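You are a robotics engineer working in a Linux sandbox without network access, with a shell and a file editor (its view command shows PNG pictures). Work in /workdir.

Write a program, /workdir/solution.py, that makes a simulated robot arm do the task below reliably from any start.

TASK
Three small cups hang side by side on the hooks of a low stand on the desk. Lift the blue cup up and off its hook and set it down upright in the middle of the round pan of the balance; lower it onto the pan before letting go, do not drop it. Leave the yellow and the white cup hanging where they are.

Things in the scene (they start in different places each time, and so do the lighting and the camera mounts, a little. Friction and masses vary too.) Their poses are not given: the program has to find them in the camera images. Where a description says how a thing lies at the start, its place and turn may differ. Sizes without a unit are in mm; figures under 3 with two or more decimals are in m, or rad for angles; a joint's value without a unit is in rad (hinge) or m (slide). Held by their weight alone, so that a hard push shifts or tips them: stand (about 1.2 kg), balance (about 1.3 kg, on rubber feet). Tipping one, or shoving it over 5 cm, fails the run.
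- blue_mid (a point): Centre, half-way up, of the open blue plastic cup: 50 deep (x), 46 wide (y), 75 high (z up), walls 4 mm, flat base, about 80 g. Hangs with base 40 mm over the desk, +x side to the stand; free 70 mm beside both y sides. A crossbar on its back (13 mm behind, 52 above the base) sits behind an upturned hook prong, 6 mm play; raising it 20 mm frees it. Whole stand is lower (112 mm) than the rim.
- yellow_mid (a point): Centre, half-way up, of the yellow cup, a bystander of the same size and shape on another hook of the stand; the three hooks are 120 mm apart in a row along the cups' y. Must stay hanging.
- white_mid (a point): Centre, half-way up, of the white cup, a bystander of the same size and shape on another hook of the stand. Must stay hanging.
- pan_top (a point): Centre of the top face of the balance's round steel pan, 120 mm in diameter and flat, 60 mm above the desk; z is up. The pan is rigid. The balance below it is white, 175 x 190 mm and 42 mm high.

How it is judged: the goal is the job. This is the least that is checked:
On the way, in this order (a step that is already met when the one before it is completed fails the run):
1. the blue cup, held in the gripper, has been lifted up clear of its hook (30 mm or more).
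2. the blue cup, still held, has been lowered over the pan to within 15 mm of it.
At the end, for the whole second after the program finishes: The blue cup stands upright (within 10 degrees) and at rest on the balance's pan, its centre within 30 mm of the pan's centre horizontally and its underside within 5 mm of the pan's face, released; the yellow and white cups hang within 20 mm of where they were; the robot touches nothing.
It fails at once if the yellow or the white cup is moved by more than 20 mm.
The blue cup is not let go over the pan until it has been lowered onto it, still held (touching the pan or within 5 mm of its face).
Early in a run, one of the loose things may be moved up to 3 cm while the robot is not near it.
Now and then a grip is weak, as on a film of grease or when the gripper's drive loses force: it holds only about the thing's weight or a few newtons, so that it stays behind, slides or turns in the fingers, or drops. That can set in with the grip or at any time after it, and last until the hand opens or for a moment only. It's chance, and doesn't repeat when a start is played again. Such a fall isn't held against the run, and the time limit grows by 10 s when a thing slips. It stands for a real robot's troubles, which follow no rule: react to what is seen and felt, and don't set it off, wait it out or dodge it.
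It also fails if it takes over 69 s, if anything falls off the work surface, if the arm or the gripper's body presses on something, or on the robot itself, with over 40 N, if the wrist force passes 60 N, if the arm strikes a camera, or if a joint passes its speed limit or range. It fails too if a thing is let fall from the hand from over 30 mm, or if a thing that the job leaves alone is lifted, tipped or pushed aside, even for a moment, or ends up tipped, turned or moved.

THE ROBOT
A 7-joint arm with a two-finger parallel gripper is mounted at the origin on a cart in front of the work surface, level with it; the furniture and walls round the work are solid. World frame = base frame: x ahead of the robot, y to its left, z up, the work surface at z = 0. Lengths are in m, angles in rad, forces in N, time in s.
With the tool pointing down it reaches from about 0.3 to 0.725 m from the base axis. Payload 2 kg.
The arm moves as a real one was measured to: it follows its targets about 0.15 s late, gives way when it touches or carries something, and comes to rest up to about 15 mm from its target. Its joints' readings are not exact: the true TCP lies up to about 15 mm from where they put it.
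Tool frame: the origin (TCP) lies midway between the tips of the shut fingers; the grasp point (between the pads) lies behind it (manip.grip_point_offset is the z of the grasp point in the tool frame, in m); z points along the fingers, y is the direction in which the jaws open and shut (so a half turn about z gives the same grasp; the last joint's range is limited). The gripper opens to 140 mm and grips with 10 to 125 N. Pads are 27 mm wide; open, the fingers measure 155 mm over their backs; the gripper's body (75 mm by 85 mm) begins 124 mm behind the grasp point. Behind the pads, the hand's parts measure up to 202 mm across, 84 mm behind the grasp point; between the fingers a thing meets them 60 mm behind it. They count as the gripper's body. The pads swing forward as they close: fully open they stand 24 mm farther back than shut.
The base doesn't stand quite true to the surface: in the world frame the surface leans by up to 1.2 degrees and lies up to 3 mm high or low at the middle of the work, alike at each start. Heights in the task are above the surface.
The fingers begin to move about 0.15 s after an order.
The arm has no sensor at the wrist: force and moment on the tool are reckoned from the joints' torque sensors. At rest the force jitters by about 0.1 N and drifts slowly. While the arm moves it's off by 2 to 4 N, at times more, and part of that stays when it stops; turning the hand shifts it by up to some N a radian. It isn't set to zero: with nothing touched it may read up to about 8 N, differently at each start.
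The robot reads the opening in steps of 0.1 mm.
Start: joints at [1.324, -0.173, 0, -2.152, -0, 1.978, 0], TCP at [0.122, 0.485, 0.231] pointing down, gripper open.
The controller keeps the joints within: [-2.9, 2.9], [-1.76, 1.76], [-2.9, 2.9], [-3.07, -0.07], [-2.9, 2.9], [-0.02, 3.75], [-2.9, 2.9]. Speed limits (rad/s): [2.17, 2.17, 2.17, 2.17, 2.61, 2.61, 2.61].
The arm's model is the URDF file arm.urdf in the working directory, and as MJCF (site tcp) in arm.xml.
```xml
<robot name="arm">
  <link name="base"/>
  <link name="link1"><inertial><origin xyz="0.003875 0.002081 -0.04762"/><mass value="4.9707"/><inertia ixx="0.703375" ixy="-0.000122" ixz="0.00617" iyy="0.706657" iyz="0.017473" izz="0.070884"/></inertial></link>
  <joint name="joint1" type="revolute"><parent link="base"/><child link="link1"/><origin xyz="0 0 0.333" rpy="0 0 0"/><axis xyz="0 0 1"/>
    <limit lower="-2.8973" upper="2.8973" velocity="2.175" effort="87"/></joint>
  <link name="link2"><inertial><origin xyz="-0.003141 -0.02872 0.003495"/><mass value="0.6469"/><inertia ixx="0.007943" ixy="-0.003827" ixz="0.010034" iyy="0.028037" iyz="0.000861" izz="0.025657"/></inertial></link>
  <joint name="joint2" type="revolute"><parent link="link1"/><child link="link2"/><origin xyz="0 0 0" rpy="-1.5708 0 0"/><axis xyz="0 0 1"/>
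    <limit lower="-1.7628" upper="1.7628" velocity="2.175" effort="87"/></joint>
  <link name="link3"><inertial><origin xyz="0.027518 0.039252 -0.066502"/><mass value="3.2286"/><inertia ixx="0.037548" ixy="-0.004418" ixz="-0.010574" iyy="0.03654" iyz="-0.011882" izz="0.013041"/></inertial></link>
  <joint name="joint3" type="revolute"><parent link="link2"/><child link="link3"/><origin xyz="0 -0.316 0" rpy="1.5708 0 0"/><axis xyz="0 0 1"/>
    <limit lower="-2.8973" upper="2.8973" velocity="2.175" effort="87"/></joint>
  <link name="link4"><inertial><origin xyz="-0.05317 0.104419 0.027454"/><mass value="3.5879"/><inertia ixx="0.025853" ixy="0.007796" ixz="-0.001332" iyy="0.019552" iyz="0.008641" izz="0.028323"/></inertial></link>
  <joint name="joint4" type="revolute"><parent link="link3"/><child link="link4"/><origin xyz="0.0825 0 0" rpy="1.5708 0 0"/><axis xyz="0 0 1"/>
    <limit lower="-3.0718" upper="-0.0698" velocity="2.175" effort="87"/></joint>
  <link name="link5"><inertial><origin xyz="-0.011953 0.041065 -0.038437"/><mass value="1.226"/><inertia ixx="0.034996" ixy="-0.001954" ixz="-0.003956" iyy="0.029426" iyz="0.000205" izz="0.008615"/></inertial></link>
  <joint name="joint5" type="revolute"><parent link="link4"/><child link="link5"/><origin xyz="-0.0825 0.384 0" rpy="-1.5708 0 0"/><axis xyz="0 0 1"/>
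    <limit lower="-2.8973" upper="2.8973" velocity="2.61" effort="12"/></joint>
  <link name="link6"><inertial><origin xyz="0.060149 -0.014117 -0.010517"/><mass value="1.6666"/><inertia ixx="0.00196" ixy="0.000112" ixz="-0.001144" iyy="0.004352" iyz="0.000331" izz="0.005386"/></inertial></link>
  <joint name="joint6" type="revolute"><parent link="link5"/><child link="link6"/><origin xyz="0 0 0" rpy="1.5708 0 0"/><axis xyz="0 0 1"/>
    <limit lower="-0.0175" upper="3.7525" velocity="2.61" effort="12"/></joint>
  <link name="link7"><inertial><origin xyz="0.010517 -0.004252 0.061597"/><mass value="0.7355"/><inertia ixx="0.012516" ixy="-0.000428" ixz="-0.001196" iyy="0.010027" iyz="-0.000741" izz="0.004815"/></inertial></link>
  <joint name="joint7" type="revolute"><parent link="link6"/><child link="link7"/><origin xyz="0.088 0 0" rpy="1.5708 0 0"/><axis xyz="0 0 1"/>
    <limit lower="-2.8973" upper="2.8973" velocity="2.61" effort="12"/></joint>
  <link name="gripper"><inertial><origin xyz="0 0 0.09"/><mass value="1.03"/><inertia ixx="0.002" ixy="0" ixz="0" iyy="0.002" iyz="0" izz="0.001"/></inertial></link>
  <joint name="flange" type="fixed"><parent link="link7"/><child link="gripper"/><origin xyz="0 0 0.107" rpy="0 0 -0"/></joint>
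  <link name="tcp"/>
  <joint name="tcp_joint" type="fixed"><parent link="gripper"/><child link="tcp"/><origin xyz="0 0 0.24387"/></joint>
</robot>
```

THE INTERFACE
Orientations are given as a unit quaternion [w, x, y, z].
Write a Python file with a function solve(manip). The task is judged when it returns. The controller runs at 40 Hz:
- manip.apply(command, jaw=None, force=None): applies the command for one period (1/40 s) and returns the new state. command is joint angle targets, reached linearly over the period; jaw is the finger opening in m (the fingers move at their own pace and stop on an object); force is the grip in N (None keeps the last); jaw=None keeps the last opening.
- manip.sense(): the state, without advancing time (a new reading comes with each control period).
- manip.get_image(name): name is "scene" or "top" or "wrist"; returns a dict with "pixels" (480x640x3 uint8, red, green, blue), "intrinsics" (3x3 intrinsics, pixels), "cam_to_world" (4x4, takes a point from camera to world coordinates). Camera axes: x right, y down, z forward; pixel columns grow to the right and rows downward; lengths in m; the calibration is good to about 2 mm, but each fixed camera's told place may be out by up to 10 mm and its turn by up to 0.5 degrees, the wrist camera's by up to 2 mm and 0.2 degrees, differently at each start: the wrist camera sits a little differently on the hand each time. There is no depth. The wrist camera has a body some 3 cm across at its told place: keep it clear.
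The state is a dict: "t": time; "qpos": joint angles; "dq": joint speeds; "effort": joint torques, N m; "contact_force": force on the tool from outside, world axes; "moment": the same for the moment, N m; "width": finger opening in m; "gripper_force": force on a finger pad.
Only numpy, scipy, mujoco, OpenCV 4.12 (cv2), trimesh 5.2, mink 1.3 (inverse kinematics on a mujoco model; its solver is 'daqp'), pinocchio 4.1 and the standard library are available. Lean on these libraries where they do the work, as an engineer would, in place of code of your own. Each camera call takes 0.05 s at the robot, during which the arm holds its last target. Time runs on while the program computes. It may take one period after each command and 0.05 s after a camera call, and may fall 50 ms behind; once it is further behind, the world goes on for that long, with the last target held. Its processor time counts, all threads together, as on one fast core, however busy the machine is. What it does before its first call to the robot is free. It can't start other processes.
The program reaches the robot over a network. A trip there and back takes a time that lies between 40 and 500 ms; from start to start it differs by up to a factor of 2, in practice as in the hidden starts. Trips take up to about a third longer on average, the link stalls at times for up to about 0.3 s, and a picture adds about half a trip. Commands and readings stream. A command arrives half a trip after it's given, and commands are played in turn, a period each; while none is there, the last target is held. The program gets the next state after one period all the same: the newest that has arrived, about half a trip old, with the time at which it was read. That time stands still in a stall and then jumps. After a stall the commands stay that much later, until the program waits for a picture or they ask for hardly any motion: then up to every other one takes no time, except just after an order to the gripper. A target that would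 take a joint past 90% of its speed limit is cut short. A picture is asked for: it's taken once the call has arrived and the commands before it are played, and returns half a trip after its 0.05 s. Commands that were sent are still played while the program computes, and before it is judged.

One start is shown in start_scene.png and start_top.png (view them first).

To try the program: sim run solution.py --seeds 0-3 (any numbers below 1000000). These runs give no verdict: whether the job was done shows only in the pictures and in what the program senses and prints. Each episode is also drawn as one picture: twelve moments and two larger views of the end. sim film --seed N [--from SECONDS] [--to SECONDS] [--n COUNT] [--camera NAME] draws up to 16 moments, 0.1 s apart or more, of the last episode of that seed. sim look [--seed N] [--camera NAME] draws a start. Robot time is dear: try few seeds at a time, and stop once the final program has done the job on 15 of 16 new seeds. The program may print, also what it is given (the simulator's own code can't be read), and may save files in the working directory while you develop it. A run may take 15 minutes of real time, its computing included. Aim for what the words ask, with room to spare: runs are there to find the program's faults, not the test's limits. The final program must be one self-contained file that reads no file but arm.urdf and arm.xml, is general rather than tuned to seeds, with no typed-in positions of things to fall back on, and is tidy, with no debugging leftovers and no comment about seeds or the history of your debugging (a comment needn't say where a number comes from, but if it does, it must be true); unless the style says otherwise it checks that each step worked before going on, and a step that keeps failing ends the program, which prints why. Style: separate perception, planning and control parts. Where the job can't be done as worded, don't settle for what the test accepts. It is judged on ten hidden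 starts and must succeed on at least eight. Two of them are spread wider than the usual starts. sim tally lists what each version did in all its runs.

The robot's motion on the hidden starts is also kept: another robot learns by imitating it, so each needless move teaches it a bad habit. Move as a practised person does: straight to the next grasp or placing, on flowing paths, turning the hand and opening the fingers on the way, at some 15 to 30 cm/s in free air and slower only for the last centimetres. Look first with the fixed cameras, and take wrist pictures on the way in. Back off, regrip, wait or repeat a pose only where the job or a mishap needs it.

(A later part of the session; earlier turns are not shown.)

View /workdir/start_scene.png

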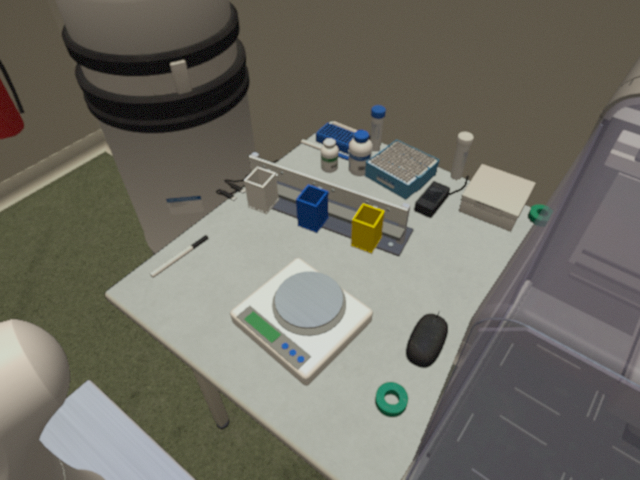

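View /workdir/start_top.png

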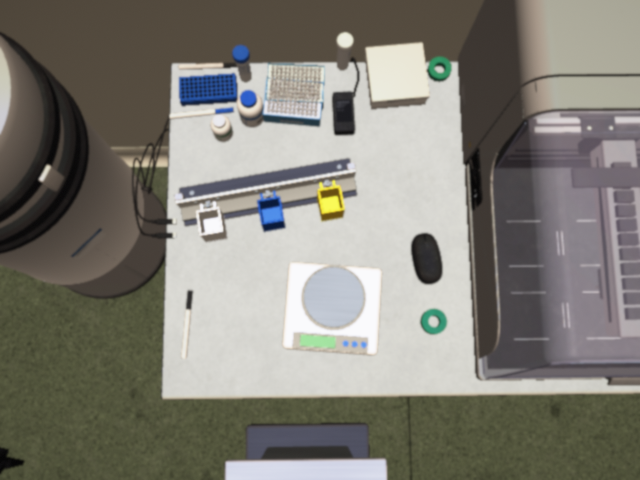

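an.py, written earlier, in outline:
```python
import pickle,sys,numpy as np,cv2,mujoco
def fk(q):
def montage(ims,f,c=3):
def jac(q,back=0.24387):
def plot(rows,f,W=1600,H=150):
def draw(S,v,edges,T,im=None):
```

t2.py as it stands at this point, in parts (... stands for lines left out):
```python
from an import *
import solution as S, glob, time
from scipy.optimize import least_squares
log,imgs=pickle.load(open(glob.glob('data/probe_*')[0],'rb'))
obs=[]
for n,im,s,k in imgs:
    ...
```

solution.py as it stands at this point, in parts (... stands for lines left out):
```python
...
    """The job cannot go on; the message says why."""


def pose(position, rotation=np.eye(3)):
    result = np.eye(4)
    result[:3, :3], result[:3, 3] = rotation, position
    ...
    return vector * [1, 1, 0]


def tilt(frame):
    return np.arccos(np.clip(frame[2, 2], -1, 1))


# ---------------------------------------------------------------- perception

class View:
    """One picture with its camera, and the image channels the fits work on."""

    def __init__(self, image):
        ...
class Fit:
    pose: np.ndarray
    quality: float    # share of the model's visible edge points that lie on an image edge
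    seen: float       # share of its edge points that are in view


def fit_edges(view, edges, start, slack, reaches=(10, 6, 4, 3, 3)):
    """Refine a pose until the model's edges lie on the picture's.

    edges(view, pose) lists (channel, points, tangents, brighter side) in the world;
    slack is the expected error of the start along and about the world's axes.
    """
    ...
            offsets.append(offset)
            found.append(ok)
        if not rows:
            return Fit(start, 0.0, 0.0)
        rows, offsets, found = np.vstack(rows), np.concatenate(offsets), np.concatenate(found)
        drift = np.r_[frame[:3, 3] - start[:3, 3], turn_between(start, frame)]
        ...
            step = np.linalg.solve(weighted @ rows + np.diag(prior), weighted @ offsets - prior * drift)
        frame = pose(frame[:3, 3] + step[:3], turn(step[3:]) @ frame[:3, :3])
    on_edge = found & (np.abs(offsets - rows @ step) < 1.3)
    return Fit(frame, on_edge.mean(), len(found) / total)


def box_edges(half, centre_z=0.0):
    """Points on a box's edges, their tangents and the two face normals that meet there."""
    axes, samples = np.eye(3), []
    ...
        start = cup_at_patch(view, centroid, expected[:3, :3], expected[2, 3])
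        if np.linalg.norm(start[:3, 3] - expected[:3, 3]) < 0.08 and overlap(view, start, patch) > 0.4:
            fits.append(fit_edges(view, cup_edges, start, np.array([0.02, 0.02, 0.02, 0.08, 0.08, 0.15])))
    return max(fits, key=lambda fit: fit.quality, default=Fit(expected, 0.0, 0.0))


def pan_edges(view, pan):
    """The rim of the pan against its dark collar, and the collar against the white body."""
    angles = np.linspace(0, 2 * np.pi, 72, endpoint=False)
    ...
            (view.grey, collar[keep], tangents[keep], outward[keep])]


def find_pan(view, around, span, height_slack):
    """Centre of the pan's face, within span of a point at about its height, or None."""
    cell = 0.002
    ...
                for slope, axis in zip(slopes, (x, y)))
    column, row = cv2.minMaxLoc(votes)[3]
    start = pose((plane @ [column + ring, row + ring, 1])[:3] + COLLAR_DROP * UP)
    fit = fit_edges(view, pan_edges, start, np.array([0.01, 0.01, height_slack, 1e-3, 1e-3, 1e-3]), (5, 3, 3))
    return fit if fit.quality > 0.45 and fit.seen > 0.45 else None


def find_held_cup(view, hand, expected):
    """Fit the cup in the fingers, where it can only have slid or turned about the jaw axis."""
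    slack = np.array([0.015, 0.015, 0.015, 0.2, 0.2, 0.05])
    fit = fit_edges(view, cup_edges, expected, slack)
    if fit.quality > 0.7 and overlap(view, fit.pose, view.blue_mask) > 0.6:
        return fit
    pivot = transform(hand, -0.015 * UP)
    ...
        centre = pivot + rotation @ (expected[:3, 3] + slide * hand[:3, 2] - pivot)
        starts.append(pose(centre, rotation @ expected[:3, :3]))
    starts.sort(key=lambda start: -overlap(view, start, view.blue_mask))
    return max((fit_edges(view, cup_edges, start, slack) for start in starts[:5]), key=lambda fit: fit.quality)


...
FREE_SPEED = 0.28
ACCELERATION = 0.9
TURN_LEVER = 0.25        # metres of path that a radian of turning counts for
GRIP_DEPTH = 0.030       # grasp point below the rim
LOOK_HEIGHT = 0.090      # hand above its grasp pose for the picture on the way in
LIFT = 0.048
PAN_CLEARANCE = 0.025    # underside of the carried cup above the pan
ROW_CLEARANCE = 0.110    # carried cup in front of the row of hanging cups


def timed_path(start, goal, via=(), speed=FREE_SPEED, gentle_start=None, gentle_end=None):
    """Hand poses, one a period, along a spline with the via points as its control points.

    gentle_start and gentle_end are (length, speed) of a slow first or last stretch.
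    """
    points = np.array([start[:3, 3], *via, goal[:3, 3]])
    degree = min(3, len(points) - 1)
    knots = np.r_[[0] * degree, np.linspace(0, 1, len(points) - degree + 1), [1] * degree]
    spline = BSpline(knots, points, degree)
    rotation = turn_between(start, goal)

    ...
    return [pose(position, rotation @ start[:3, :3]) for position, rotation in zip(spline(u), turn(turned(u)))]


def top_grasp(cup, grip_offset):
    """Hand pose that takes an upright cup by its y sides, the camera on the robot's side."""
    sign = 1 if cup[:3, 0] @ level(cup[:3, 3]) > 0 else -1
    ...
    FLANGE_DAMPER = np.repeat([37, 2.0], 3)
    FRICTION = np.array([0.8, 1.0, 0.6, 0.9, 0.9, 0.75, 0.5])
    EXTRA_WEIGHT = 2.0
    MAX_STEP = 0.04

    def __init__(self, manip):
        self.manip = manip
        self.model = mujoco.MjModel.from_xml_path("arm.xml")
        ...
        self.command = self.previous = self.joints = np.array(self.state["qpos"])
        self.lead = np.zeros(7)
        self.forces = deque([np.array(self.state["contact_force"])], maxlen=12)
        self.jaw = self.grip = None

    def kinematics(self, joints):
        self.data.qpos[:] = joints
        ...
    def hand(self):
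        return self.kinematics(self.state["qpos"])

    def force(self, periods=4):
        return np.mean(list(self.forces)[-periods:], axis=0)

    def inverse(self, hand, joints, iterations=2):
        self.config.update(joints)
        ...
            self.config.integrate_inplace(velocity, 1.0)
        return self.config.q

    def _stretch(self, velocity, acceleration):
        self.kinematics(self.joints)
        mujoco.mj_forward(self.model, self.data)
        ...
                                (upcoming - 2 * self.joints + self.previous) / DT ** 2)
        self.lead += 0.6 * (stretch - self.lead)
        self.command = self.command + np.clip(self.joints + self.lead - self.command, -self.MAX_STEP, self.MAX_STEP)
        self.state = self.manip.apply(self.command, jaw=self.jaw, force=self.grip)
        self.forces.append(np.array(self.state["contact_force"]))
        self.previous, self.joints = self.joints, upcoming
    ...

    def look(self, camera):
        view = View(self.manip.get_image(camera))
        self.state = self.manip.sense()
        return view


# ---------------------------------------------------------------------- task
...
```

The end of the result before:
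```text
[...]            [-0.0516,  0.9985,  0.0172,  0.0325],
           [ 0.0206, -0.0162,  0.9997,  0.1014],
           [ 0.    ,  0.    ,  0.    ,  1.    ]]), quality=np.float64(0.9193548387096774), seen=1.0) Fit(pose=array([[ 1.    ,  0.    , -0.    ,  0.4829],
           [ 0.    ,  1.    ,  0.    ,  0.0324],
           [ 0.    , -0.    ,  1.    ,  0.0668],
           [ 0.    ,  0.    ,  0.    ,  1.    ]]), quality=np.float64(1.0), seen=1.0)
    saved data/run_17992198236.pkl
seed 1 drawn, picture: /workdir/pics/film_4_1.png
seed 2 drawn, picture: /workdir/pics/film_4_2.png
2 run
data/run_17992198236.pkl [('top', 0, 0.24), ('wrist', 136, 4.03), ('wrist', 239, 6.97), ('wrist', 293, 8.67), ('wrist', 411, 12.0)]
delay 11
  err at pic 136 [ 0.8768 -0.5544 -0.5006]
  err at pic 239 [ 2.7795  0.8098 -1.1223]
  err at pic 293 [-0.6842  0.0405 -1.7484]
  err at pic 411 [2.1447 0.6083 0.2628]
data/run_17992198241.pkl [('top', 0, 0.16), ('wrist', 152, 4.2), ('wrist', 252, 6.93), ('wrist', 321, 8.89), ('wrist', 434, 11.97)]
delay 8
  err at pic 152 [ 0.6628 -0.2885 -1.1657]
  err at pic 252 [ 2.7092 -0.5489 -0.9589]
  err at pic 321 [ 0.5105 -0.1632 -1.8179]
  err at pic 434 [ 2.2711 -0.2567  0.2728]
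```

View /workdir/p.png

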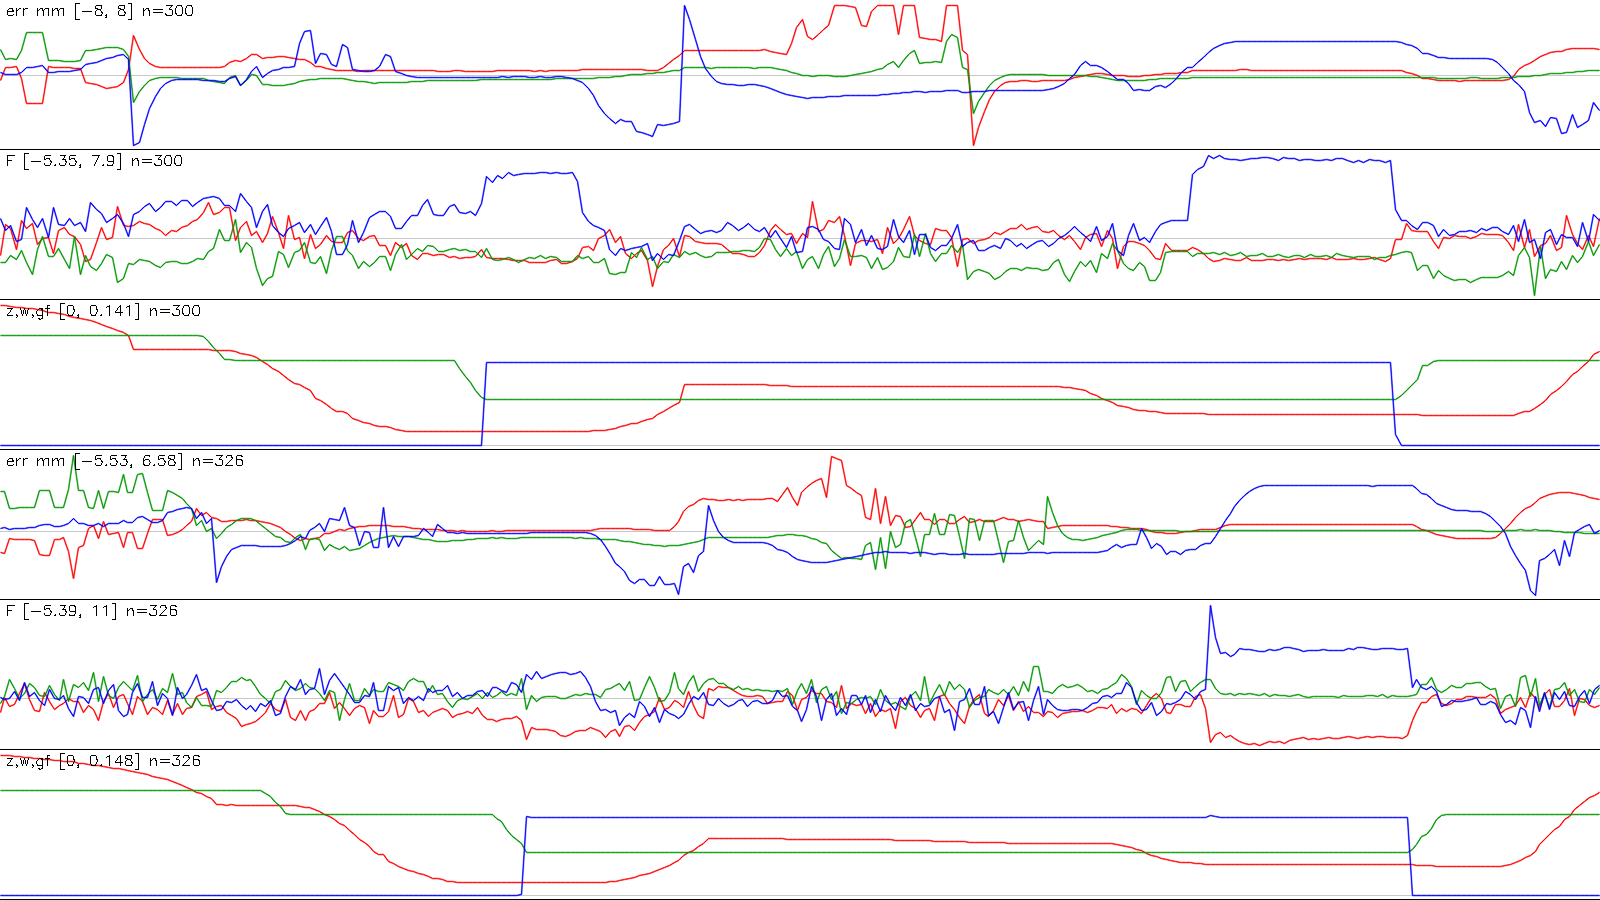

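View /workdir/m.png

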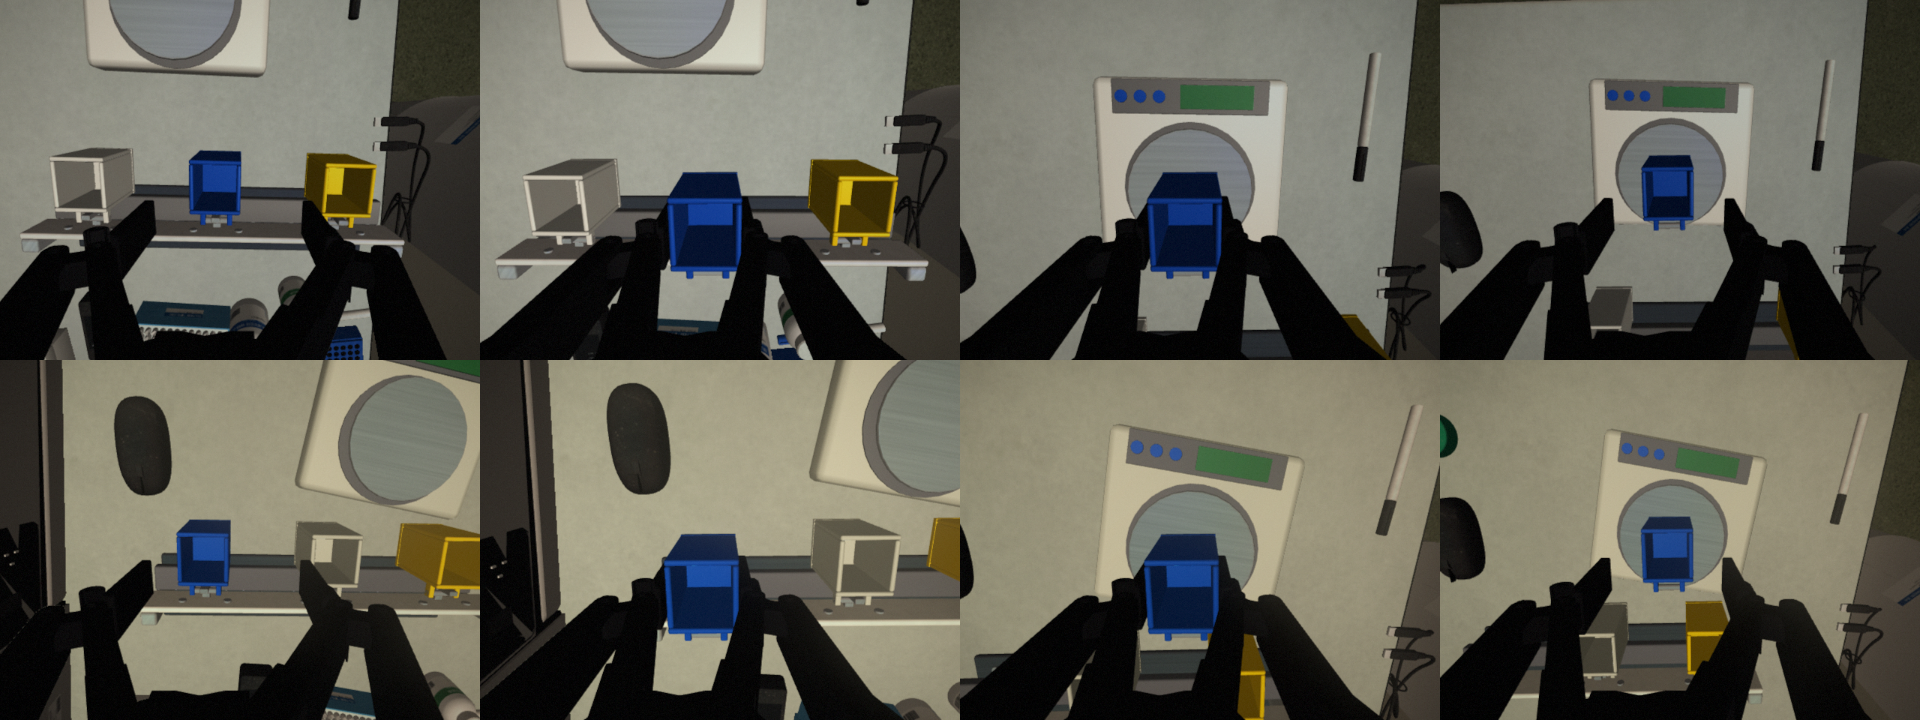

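```bash
cd /workdir; python - <<'E'
p='parts/1_perc.py'; s=open(p).read()
s=s.replace('''    seen: float       # share of its edge points that are in view
''','''    seen: float       # share of its edge points that are in view
    support: int      # points on an image edge, less those that are not

    @property
    def good(self):
        return self.quality > 0.6 and self.seen > 0.45
''')
s=s.replace("return Fit(start, 0.0, 0.0)","return Fit(start, 0.0, 0.0, 0)")
s=s.replace("return Fit(frame, on_edge.mean(), len(found) / total)","return Fit(frame, on_edge.mean(), len(found) / total, 2 * on_edge.sum() - len(on_edge))")
s=s.replace('''def box_edges(''','''def best_fit(fits):
    return max((fit for fit in fits if fit.good), key=lambda fit: fit.support, default=None)


def box_edges(''')
s=s.replace("    return max(fits, key=lambda fit: fit.quality, default=Fit(expected, 0.0, 0.0))","    return best_fit(fits)")
s=s.replace("    return max((fit_edges(view, cup_edges, start, slack) for start in starts[:5]), key=lambda fit: fit.quality)","    return best_fit([fit] + [fit_edges(view, cup_edges, start, slack) for start in starts[:5]])")
s=s.replace("if fit.quality > 0.7 and overlap(view, fit.pose, view.blue_mask) > 0.6:","if fit.good and fit.quality > 0.8:")
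s=s.replace("def find_pan(view, around, span, height_slack):","def find_pan(view, around, span):")
s=s.replace("np.array([0.01, 0.01, height_slack, 1e-3, 1e-3, 1e-3]), (5, 3, 3))","np.array([0.01, 0.01, 0.04, 1e-3, 1e-3, 1e-3]), (5, 4, 3, 3))")
s=s.replace("    return fit if fit.quality > 0.45 and fit.seen > 0.45 else None","    return fit.pose[:3, 3] if fit.good else None")
# keep the cup finders together, the pan last
i=s.index("def pan_edges"); j=s.index("def find_held_cup")
search='''CUP_ATTITUDES = Rotation.from_euler("ZYZ", [
    (heading, lean, roll) for lean, headings in ((0, [0]), (22, range(0, 360, 45)), (45, range(0, 360, 24)),
                                                 (68, range(0, 360, 20)), (90, range(0, 180, 12)))
    for heading in headings for roll in (0, 22, 45, 68)], degrees=True).as_matrix()
LOOKALIKE_TURNS = Rotation.from_euler("XZ", list(product((0, 180), (0, 90))), degrees=True).as_matrix()


def search_cup(view, near):
    """Find a cup that lies in any attitude within 25 cm of a point."""
    height, starts = 0.05, []
    for centroid, patch in view.blobs(view.blue_mask, 1200):
        if np.linalg.norm(level(view.on_plane(centroid, height) - near)) > 0.25:
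            continue
        hull = cv2.convexHull(cv2.findNonZero(patch.astype(np.uint8))).astype(np.float32)
        area = cv2.contourArea(hull)
        for rotation in CUP_ATTITUDES:
            cup = cup_at_patch(view, centroid, rotation, height)
            distance = (view.eye[2] - height) * np.sqrt(cv2.contourArea(cup_outline(view, cup)) / area)
            cup = cup_at_patch(view, centroid, rotation, np.clip(view.eye[2] - distance, 0.02, 0.11))
            outline = cup_outline(view, cup)
            common = cv2.intersectConvexConvex(outline, hull)[0]
            starts.append((common / (area + cv2.contourArea(outline) - common), cup))
    starts.sort(key=lambda start: -start[0])
    slack = np.repeat([0.02, 0.3], 3)
    return best_fit(fit_edges(view, cup_edges, cup @ pose(0, lookalike), slack, (10, 8, 6, 4, 3, 3))
                    for _, cup in starts[:10] for lookalike in LOOKALIKE_TURNS)


'''
s=s[:i]+s[j:]+search+s[i:j]
open(p,'w').write(s)

p='parts/0_head.py'; s=open(p).read()
s=s.replace('''def pose(position''','''class Mishap(Exception):
    """A step went wrong in a way that a fresh grasp may put right."""


def pose(position''')
s=s.replace('''def tilt(frame):
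    return np.arccos(np.clip(frame[2, 2], -1, 1))
''','''def tilt(frame):
    return np.arccos(np.clip(frame[2, 2], -1, 1))


def separation(first, second):
    """Distance and angle between two poses."""
    return np.linalg.norm(first[:3, 3] - second[:3, 3]), np.linalg.norm(turn_between(first, second))
''')
open(p,'w').write(s)

p='parts/2_plan.py'; s=open(p).read()
s=s[:s.index("def top_grasp")]
s=s.replace("GRIP_DEPTH = 0.030 ","GRIP_DEPTH = 0.036 ").replace("LOOK_HEIGHT = 0.090      # hand above its grasp pose for the picture on the way in","STANDOFF = 0.095         # hand short of its grasp pose for the picture on the way in")
s=s.replace("LIFT = 0.048","LIFT = 0.042             # less than the pads' overlap: a cup that slides stays between them")
s=s.replace('''row of hanging cups
''','''row of hanging cups
SIDEWAYS_RANGE = (-0.29, 0.40)    # free space between the furniture beside the desk

# Spheres round the hand and wrist: centre in the tool frame, radius.
HAND_SPHERES = np.array([[0, y, z, radius] for side, z, radius in (
    (0.04, -0.01, 0.012), (0.05, -0.06, 0.02), (0.065, -0.10, 0.025), (0, -0.17, 0.05), (0, -0.27, 0.06),
    (0, -0.36, 0.09)) for y in (side, -side)] + [[-0.077, -0.013, -0.223, 0.025]])
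# Boxes round the stand and every place where a neighbour may hang: centre, half size,
# in the frame of the blue cup on its hook.
ROW_BOXES = np.array([[[0.075, 0, -0.02], [0.025, 0.30, 0.058]]]
                     + [[[0, hook * HOOK_PITCH, 0], CUP_HALF] for hook in (-2, -1, 1, 2)])
''')
s+='''def backed_off(hand, distance):
    return shifted(hand, -distance * hand[:3, 2])


def underside(cup):
    return transform(cup, CUP_CORNERS)[:, 2].min()


def top_grasp(cup, grip_offset):
    """Hand pose that takes an upright cup by its y sides, the camera on the robot's side."""
    sign = 1 if cup[:3, 0] @ level(cup[:3, 3]) > 0 else -1
    tips = transform(cup, (CUP_HALF[2] - GRIP_DEPTH + grip_offset) * UP)
    return pose(tips, cup[:3, :3] * [sign, -sign, -1])


def fallen_grasps(cup, hand):
    """Grasps of a cup in any attitude, those that need the least leaning and turning first."""
    on_desk = tilt(cup) < 0.3 and underside(cup) < 0.03
    past_centre = -0.010 if on_desk else 0.006    # stay above the balance's body where possible
    options = []
    for axis, sign, lean in product((0, 1), (1, -1), np.radians(np.arange(-75, 76, 15))):
        jaw = sign * cup[:3, axis]
        along = turn(lean * jaw) @ -cup[:3, 2]
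        grasp = pose(cup[:3, 3] + past_centre * along, np.column_stack([np.cross(jaw, along), jaw, along]))
        slant = np.pi - tilt(grasp)
        if slant < 0.95 and abs(jaw[2]) < 0.6:
            crossbar_in_the_way = 0.5 * (axis == 0)
            options.append((slant ** 2 + lean ** 2 + crossbar_in_the_way + 0.2 * separation(hand, grasp)[1], grasp))
    return [grasp for _, grasp in sorted(options, key=lambda option: option[0])]


def standing_on(point, up, cup):
    """The cup set upright on a point with the least turning."""
    upright = Rotation.align_vectors([up], [cup[:3, 2]])[0].as_matrix() @ cup[:3, :3]
    return pose(point + CUP_HALF[2] * up, upright)


def placings(point, up, hand, held):
    """Hand poses that stand the held cup on a point, those with the least turning first."""
    cup = standing_on(point, up, hand @ held)
    return [cup @ pose(0, turn(angle * UP)) @ np.linalg.inv(held)
            for angle in np.radians(sorted(range(-180, 180, 20), key=abs))]


def is_clear(hand, hook):
    """Whether hand and wrist keep off the stand, its cups, the furniture and the arm's own column."""
    centres, radii = transform(hand, HAND_SPHERES[:, :3]), HAND_SPHERES[:, 3]
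    outside = np.abs(transform(np.linalg.inv(hook), centres)[:, None] - ROW_BOXES[:, 0]) - ROW_BOXES[:, 1]
    to_row = np.linalg.norm(np.maximum(outside, 0), axis=2).min(axis=1)
    to_sides = np.minimum(centres[:, 1] - SIDEWAYS_RANGE[0], SIDEWAYS_RANGE[1] - centres[:, 1])
    to_column = np.linalg.norm(level(centres), axis=1) - 0.17
    return bool(np.all(np.minimum.reduce([to_row, to_sides, to_column]) > radii + 0.003))


def way_out(hook, point, clearance):
    """The shift that brings a point that far in front of the row of hooks."""
    back = unit(level(hook[:3, 0]))
    return -max((point - hook[:3, 3]) @ back + clearance, 0) * back


def carry_path(start, goal, hook):
    """Out in front of the hanging cups, and up if need be, before going sideways."""
    clear = start[:3, 3] + way_out(hook, start[:3, 3], ROW_CLEARANCE)
    clear[2] = max(clear[2], goal[2, 3])
    return timed_path(start, goal, [clear, clear + (goal[:3, 3] - clear) / 3], speed=0.22)


def arrival_path(start, goal):
    """Over the things on the desk, arriving from above."""
    above = goal[:3, 3].copy()
    above[2] = max(start[2, 3], goal[2, 3])
    return timed_path(start, goal, [above])


'''
open(p,'w').write(s)

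p='parts/3_ctrl.py'; s=open(p).read()
s=s.replace('''    def _stretch(''','''    def can_follow(self, path):
        """Whether the joints can make this path within their ranges, at a moderate speed."""
        joints, stride = self.joints, 5
        for hand in path[::-stride][::-1]:
            previous, joints = joints, self.inverse(hand, joints, 3)
            distance, angle = separation(self.kinematics(joints), hand)
            if distance > 0.002 or angle > 0.02 or np.abs(joints - previous).max() > 0.9 * stride * self.MAX_STEP:
                return False
        return True

    def _stretch(''')
s=s.replace('''    def force(self, periods=4):
        return np.mean(list(self.forces)[-periods:], axis=0)
''','''    @property
    def force(self):
        return np.mean(self.forces, axis=0)

    def force_watch(self, limit):
        """A test for the force on the tool having changed by more than limit from now."""
        baseline = self.force
        return lambda: np.linalg.norm(self.force - baseline) > limit
''').replace("maxlen=12","maxlen=4")
s=s.replace("        self.jaw = self.grip = None\n","        self.jaw = None\n").replace("force=self.grip","force=self.GRIP_FORCE").replace("    MAX_STEP = 0.04\n","    MAX_STEP = 0.04\n    GRIP_FORCE = 25.0\n")
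s=s.replace('''        self.state = self.manip.sense()
        return view''','''        self.state = self.manip.sense()
        self.forces.extend([np.array(self.state["contact_force"])] * 2)
        return view''')
open(p,'w').write(s)
E
cat > parts/4_task.py <<'E'
# ---------------------------------------------------------------------- task

ATTEMPTS = 5
LOOKING_GAP = 0.105      # opening that leaves the camera a free view of the cup
GRASPING_GAP = 0.084
BUMP_FORCE = 10.0
TOUCH_FORCE = 2.5
PRESS = 0.0035           # how far under the pan's face the cup is aimed


class Job:
    """The sequence of steps, and what is known so far of the cup, its hook and the pan."""

    def __init__(self, manip):
        self.arm = Arm(manip)
        self.grip_offset = manip.grip_point_offset
        self.cup = self.hook = self.pan = None
        self.held = None          # the cup's pose in the tool frame
        self.hook_checked = False

    def run(self):
        self.survey()
        for _ in range(ATTEMPTS):
            try:
                self.grip(self.approach())
                self.lift()
                self.carry()
                self.lower()
                self.release()
                return
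            except Mishap as mishap:
                print(f"Grasping afresh: {mishap}.")
                self.open_fingers()
        raise Failure(f"the cup is not on the pan after {ATTEMPTS} attempts")

    @property
    def hanging(self):
        return separation(self.cup, self.hook)[0] < 0.012

    @property
    def up(self):
        """The desk's normal in the arm's slightly skewed frame, as the hanging cup shows it."""
        return self.hook[:3, 2]

    def fingers_empty(self):
        return self.arm.state["width"] < 0.030

    def grip_is_firm(self):
        return self.arm.state["gripper_force"] > Arm.GRIP_FORCE / 2

    def open_fingers(self):
        width = max(self.arm.state["width"], 2 * CUP_HALF[1])
        self.arm.jaw = max(GRASPING_GAP, width + 0.02)
        if not self.arm.wait(2.0, lambda: self.arm.state["width"] > width + 0.004):
            raise Failure("the fingers do not open")

    def survey(self):
        """Find the cup and the pan with the fixed cameras."""
        for camera in ("top", "scene", "top"):
            view = self.arm.look(camera)
            if self.cup is None:
                self.cup = self.hook = find_hanging_cup(view)
            if self.pan is None:
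                pan = find_pan(view, np.array([0.5, 0, PAN_HEIGHT]), 0.35)    # all of the arm's reach
                self.pan = None if pan is None else view.on_plane(view.project(pan), PAN_HEIGHT)
            if self.cup is not None and self.pan is not None:
                return
        raise Failure(f"the fixed cameras do not show the {'blue cup' if self.cup is None else 'pan'}")

    def update_pan(self, view):
        pan = find_pan(view, self.pan, 0.08)
        if pan is not None:
            self.pan = pan
        return pan is not None

    def sight_cup(self):
        """Update the loose cup from a wrist picture; return the fit, or None."""
        view = self.arm.look("wrist")
        fit = refine_cup(view, self.cup)
        if fit is None or fit.quality < 0.75:
            fit = best_fit(filter(None, [fit, search_cup(view, self.cup[:3, 3])]))
        if fit is not None:
            if not self.hook_checked:
                self.pan = self.pan + fit.pose[:3, 3] - self.hook[:3, 3]
                self.hook = fit.pose
                self.hook_checked = fit.seen > 0.7
            self.cup = fit.pose
        return fit

    def choose_grasp(self):
        if self.hanging:
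            return top_grasp(self.cup, self.grip_offset)
        for grasp in fallen_grasps(self.cup, self.arm.target):
            standoff = backed_off(grasp, STANDOFF)
            path = arrival_path(self.arm.target, standoff) + timed_path(standoff, grasp)
            if is_clear(grasp, self.hook) and is_clear(standoff, self.hook) and self.arm.can_follow(path):
                return grasp
        raise Failure("the cup has fallen in a place or attitude from which the hand cannot stand it up")

    def rise_for_view(self, height):
        """Back out along the fingers and look straight down from a height."""
        hand = self.arm.target
        clear = backed_off(hand, 0.06)[:3, 3]
        downward = Rotation.align_vectors([-UP], [hand[:3, 2]])[0].as_matrix() @ hand[:3, :3]
        goal = pose(level(self.cup[:3, 3]) + height * UP, downward)
        self.arm.jaw = 0.12
        self.arm.move(goal, via=[clear] if clear[2] < height else [])

    def approach(self):
        """Bring the open hand in line with the cup, seen by the wrist camera; return the grasp."""
        if not self.hook_checked:
            self.arm.jaw = LOOKING_GAP
            self.arm.follow(arrival_path(self.arm.target, backed_off(self.choose_grasp(), STANDOFF)))
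        heights = [0.19, 0.28]
        for _ in range(6):
            fit = self.sight_cup()
            if fit is None or not (self.hanging or self.arm.target[2, 3] > self.cup[2, 3] + 0.03):
                if not heights:
                    break
                self.rise_for_view(heights.pop(0))
                continue
            grasp = self.choose_grasp()
            *across, along = transform(np.linalg.inv(grasp), self.arm.target[:3, 3])
            free = along < -0.075
            aside, askew = np.hypot(*across), separation(self.arm.target, grasp)[1]
            if fit.seen > 0.7 and along > -0.13 and aside < (0.06 if free and self.hanging else 0.012) and askew < 0.25:
                return grasp
            if not free and self.arm.target[2, 3] < 0.14:
                self.arm.move(backed_off(self.arm.target, 0.06))
            self.arm.follow(arrival_path(self.arm.target, backed_off(grasp, STANDOFF)))
        raise Failure("the wrist camera gets no clear view of the blue cup")

    def grip(self, grasp):
        arm = self.arm
        arm.jaw = GRASPING_GAP
        distance = separation(arm.target, grasp)[0]
        via = [backed_off(grasp, share * min(distance, STANDOFF))[:3, 3] for share in (0.85, 0.6)]
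        gentle = (0.008, 0.06) if self.hanging else (0.035, 0.04)
        if not arm.move(grasp, arm.force_watch(BUMP_FORCE), via=via, speed=0.2, gentle_end=gentle):
            arm.move(backed_off(grasp, STANDOFF))
            raise Mishap("the fingers bumped into something")
        arm.jaw = 0.0
        arm.wait(1.5, lambda: self.grip_is_firm() or self.fingers_empty())
        if self.fingers_empty() or not self.grip_is_firm():
            raise Mishap("the fingers got no firm grip")
        self.held = np.linalg.inv(arm.hand) @ self.cup

    def sight_held_cup(self):
        """Update the held cup from a wrist picture; return the view and whether the cup has slipped."""
        for _ in range(2):
            view = self.arm.look("wrist")
            expected = self.arm.hand @ self.held
            if self.fingers_empty():
                self.cup = expected
                raise Mishap("the cup slipped out of the fingers")
            fit = find_held_cup(view, self.arm.hand, expected)
            if fit is not None:
                self.cup, self.held = fit.pose, np.linalg.inv(self.arm.hand) @ fit.pose
                distance, angle = separation(expected, fit.pose)
                return view, distance > 0.004 or angle > 0.07
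        self.cup = expected
        return view, True

    def lift(self):
        """Raise the cup clear of what it rests on, or put it back if the grip does not hold."""
        arm, rest = self.arm, self.cup
        if self.hanging:
            needed, shift, via = 0.032, LIFT * self.up, []
        else:
            rise = self.pan[2] + PAN_CLEARANCE + 0.005 - underside(rest)
            needed, shift = rise - 0.010, rise * UP + way_out(self.hook, rest[:3, 3], 0.05)
            via = [arm.target[:3, 3] + 0.015 * UP, arm.target[:3, 3] + level(shift) + 0.03 * UP]
        snagged = arm.force_watch(BUMP_FORCE + 5)
        lifted = arm.move(shifted(arm.target, shift), snagged, via=via, speed=0.15, gentle_start=(0.010, 0.07))
        view, slipping = self.sight_held_cup()
        if slipping and self.cup[2, 3] - rest[2, 3] > needed:
            view, slipping = self.sight_held_cup()
        if lifted and not slipping and self.grip_is_firm():
            self.update_pan(view)
            return
        arm.move(rest @ np.linalg.inv(self.held), arm.force_watch(BUMP_FORCE), speed=0.1, gentle_end=(0.025, 0.04))
        self.cup = rest
        raise Mishap("the cup slipped in the fingers" if lifted else "the cup snagged")

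    def path_to_pan(self):
        start = self.arm.target
        for goal in placings(self.pan + PAN_CLEARANCE * self.up, self.up, start, self.held):
            path = carry_path(start, goal, self.hook)
            pointing_down = max(np.pi - tilt(start), np.pi - tilt(goal)) < 0.2
            if (pointing_down or all(is_clear(hand, self.hook) for hand in path[:len(path) // 3:-4])) \
                    and self.arm.can_follow(path):
                return path
        raise Failure("the arm cannot bring the cup upright over the pan")

    def carry(self):
        """Bring the cup upright over the pan, and check both in a wrist picture."""
        for _ in range(3):
            bumped = self.arm.force_watch(BUMP_FORCE + 5)
            self.arm.follow(self.path_to_pan(), lambda: self.fingers_empty() or bumped())
            view, _ = self.sight_held_cup()
            pan_seen = self.update_pan(view)
            aside = np.linalg.norm(level(self.cup[:3, 3] - self.pan))
            room = underside(self.cup) - self.pan[2]
            if pan_seen and tilt(self.cup) < 0.15 and aside < (0.04 if room > 0.015 else 0.008):
                return
        if not pan_seen or aside > 0.02:
            raise Failure("the cup cannot be brought over the middle of the pan")

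    def lower(self):
        """Lower the cup until the pan is felt, or the cup is seen to stand on it."""
        arm = self.arm
        for _ in range(3):
            goal = standing_on(self.pan - PRESS * self.up, self.up, self.cup) @ np.linalg.inv(self.held)
            halfway = goal[:3, 3] + 0.6 * max(arm.target[2, 3] - goal[2, 3], 0) * UP
            unloaded, bumped = arm.force[2], arm.force_watch(BUMP_FORCE)

            def landed():
                gap = underside(arm.hand @ self.held) - self.pan[2]
                return gap < 0.0025 and arm.force[2] - unloaded > TOUCH_FORCE

            arm.move(goal, lambda: bumped() or self.fingers_empty(), via=[halfway], speed=0.1,
                     gentle_end=(0.008, 0.025))
            if arm.wait(0.8, landed) and not self.fingers_empty():
                return
            view, _ = self.sight_held_cup()
            self.update_pan(view)
            if underside(self.cup) - self.pan[2] < 0.002:
                return
        raise Failure("the cup does not come to rest on the pan")

    def release(self):
        """Let go, draw the hand away and check that the cup stands in the middle of the pan."""
        self.cup = self.arm.hand @ self.held
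        self.open_fingers()
        self.arm.move(backed_off(self.arm.target, 0.085), speed=0.2)
        view = self.arm.look("wrist")
        fit = refine_cup(view, self.cup)
        self.update_pan(view)
        if fit is None or tilt(fit.pose) > 0.15:
            raise Mishap("the cup is not seen upright on the pan")
        aside = np.linalg.norm(level(fit.pose[:3, 3] - self.pan))
        if aside > 0.015:
            raise Mishap("the cup stands off the middle of the pan")
        print(f"Done: the blue cup stands {1000 * aside:.0f} mm from the middle of the pan.")


def solve(manip):
    try:
        Job(manip).run()
    except Failure as failure:
        print(f"Stopped: {failure}.")
E
cat parts/*.py > solution.py; mkdir -p looks; for s in $(seq 100 139); do f=$(sim look --seed $s --camera top | awk '{print $2}'); cp $f looks/$s.png; done
cat > t3.py <<'E'
from an import *
import solution as S, glob, time
log,imgs=pickle.load(open(glob.glob('data/probe_*')[0],'rb'))
ims=[]
S.Fit.good=property(lambda s:(print(' q%.2f'%s.quality,end=''),True)[1])
for f in sorted(glob.glob('looks/*'))+['pics/look_6.png']:
    im=cv2.imread(f); v=S.View(dict(imgs[0][1],pixels=im[...,::-1].copy())); c=S.find_hanging_cup(v); p=S.find_pan(v,np.array([.5,0,.06]),.35)
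    p=v.on_plane(v.project(p),.06)
    print(f,c[:2,3],round(np.degrees(np.arctan2(c[1,0],c[0,0]))),p[:2],S.transform(np.linalg.inv(c),p)[:2])
    for x in (c[:3,3],p): cv2.drawMarker(im,tuple(v.project(x).astype(int).tolist()),(0,0,255),0,10,2)
    ims.append(cv2.resize(im[40:420,150:530],(240,240),interpolation=cv2.INTER_AREA))
montage(ims[:40],'m.png',8)
E
python t3.py
```

View /workdir/m.png

```text
 q1.00looks/100.png [0.6349 0.1086] -7 [0.4557 0.1119] [-0.1782 -0.0184]
 q1.00looks/101.png [0.5936 0.1471] -13 [0.4541 0.0577] [-0.1162 -0.1182]
 q1.00looks/102.png [0.6542 0.0141] 22 [ 0.5216 -0.0149] [-0.1339  0.0223]
 q0.97looks/103.png [ 0.6283 -0.069 ] 30 [0.4239 0.0217] [-0.1315  0.1809]
 q1.00looks/104.png [0.623  0.0192] -17 [0.4405 0.0832] [-0.1932  0.0092]
 q1.00looks/105.png [0.6449 0.2164] -2 [0.5221 0.0477] [-0.1159 -0.1735]
 q0.99looks/106.png [ 0.5791 -0.0313] 19 [ 0.4327 -0.0402] [-0.1414  0.0392]
 q1.00looks/107.png [ 0.5836 -0.0673] -10 [ 0.4498 -0.0732] [-0.1309 -0.0282]
 q1.00looks/108.png [ 0.6013 -0.1297] -14 [ 0.4873 -0.0353] [-0.1338  0.0632]
 q1.00looks/109.png [ 0.6607 -0.1754] 9 [ 0.5044 -0.0754] [-0.1384  0.1237]
 q1.00looks/110.png [ 0.6393 -0.0045] -2 [0.4802 0.031 ] [-0.1602  0.0306]
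 q1.00looks/111.png [0.5296 0.0739] 20 [ 0.4599 -0.0778] [-0.1181 -0.1179]
 q1.00looks/112.png [0.6409 0.0794] -1 [ 0.4492 -0.0704] [-0.1897 -0.1522]
 q0.93looks/113.png [0.5501 0.182 ] 13 [ 0.4787 -0.0436] [-0.1207 -0.2035]
 q0.97looks/114.png [ 0.6624 -0.1246] 6 [ 0.4643 -0.0945] [-0.194   0.0502]
 q1.00looks/115.png [0.6466 0.0666] 8 [ 0.4381 -0.0324] [-0.2197 -0.0709]
 q0.96looks/116.png [0.6001 0.2061] -17 [0.4296 0.0941] [-0.1305 -0.1568]
 q0.97looks/117.png [ 0.5915 -0.0603] -18 [0.4577 0.0108] [-0.1492  0.0266]
 q1.00looks/118.png [0.651  0.2047] -11 [0.4641 0.064 ] [-0.1556 -0.1747]
 q0.94looks/119.png [ 0.6082 -0.0292] 4 [0.4626 0.0147] [-0.142   0.0544]
 q0.89looks/120.png [ 0.6925 -0.0698] 16 [0.497  0.0837] [-0.1466  0.2008]
 q1.00looks/121.png [0.6587 0.1577] -20 [0.4661 0.012 ] [-0.1309 -0.2029]
 q0.99looks/122.png [0.6624 0.0492] 2 [ 0.5444 -0.0439] [-0.1211 -0.0889]
 q1.00looks/123.png [ 0.6382 -0.0498] 12 [0.4688 0.0473] [-0.1455  0.1302]
 q0.99looks/124.png [0.6145 0.1658] -7 [ 0.4385 -0.1056] [-0.1402 -0.2916]
 q0.93looks/125.png [0.5714 0.1983] 6 [0.4476 0.089 ] [-0.1342 -0.0962]
 q0.96looks/126.png [ 0.6195 -0.027 ] 6 [ 0.4859 -0.0454] [-0.1349 -0.0032]
 q1.00looks/127.png [0.5894 0.0396] 11 [ 0.4563 -0.0666] [-0.1505 -0.0796]
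 q1.00looks/128.png [ 0.6419 -0.0334] 14 [ 0.4826 -0.0187] [-0.151   0.0529]
 q1.00looks/129.png [ 0.6483 -0.1754] -1 [0.5092 0.0003] [-0.1432  0.1724]
 q0.92looks/130.png [0.6665 0.0422] 18 [0.4937 0.0794] [-0.1521  0.0902]
 q1.00looks/131.png [ 0.5458 -0.0508] -27 [0.4549 0.0675] [-0.1345  0.0643]
 q1.00looks/132.png [0.6437 0.0498] 2 [0.5123 0.0118] [-0.1326 -0.0333]
 q1.00looks/133.png [0.6104 0.0941] -2 [ 0.4565 -0.019 ] [-0.1504 -0.1178]
 q1.00looks/134.png [ 0.6031 -0.1607] 16 [ 0.4212 -0.1006] [-0.1586  0.1074]
 q1.00looks/135.png [0.5923 0.0913] 20 [0.4843 0.0229] [-0.1249 -0.0267]
 q0.97looks/136.png [0.6616 0.0279] 0 [ 0.4496 -0.0029] [-0.2123 -0.0291]
 q1.00looks/137.png [0.5793 0.116 ] 20 [0.4529 0.0117] [-0.1542 -0.0554]
 q1.00looks/138.png [0.5858 0.0544] 23 [0.4243 0.0796] [-0.1389  0.0862]
 q0.99looks/139.png [0.563  0.1949] -12 [0.4186 0.0819] [-0.1171 -0.1411]
 q0.96pics/look_6.png [0.5458 0.0587] -5 [0.4308 0.1046] [-0.1183  0.0366]
```

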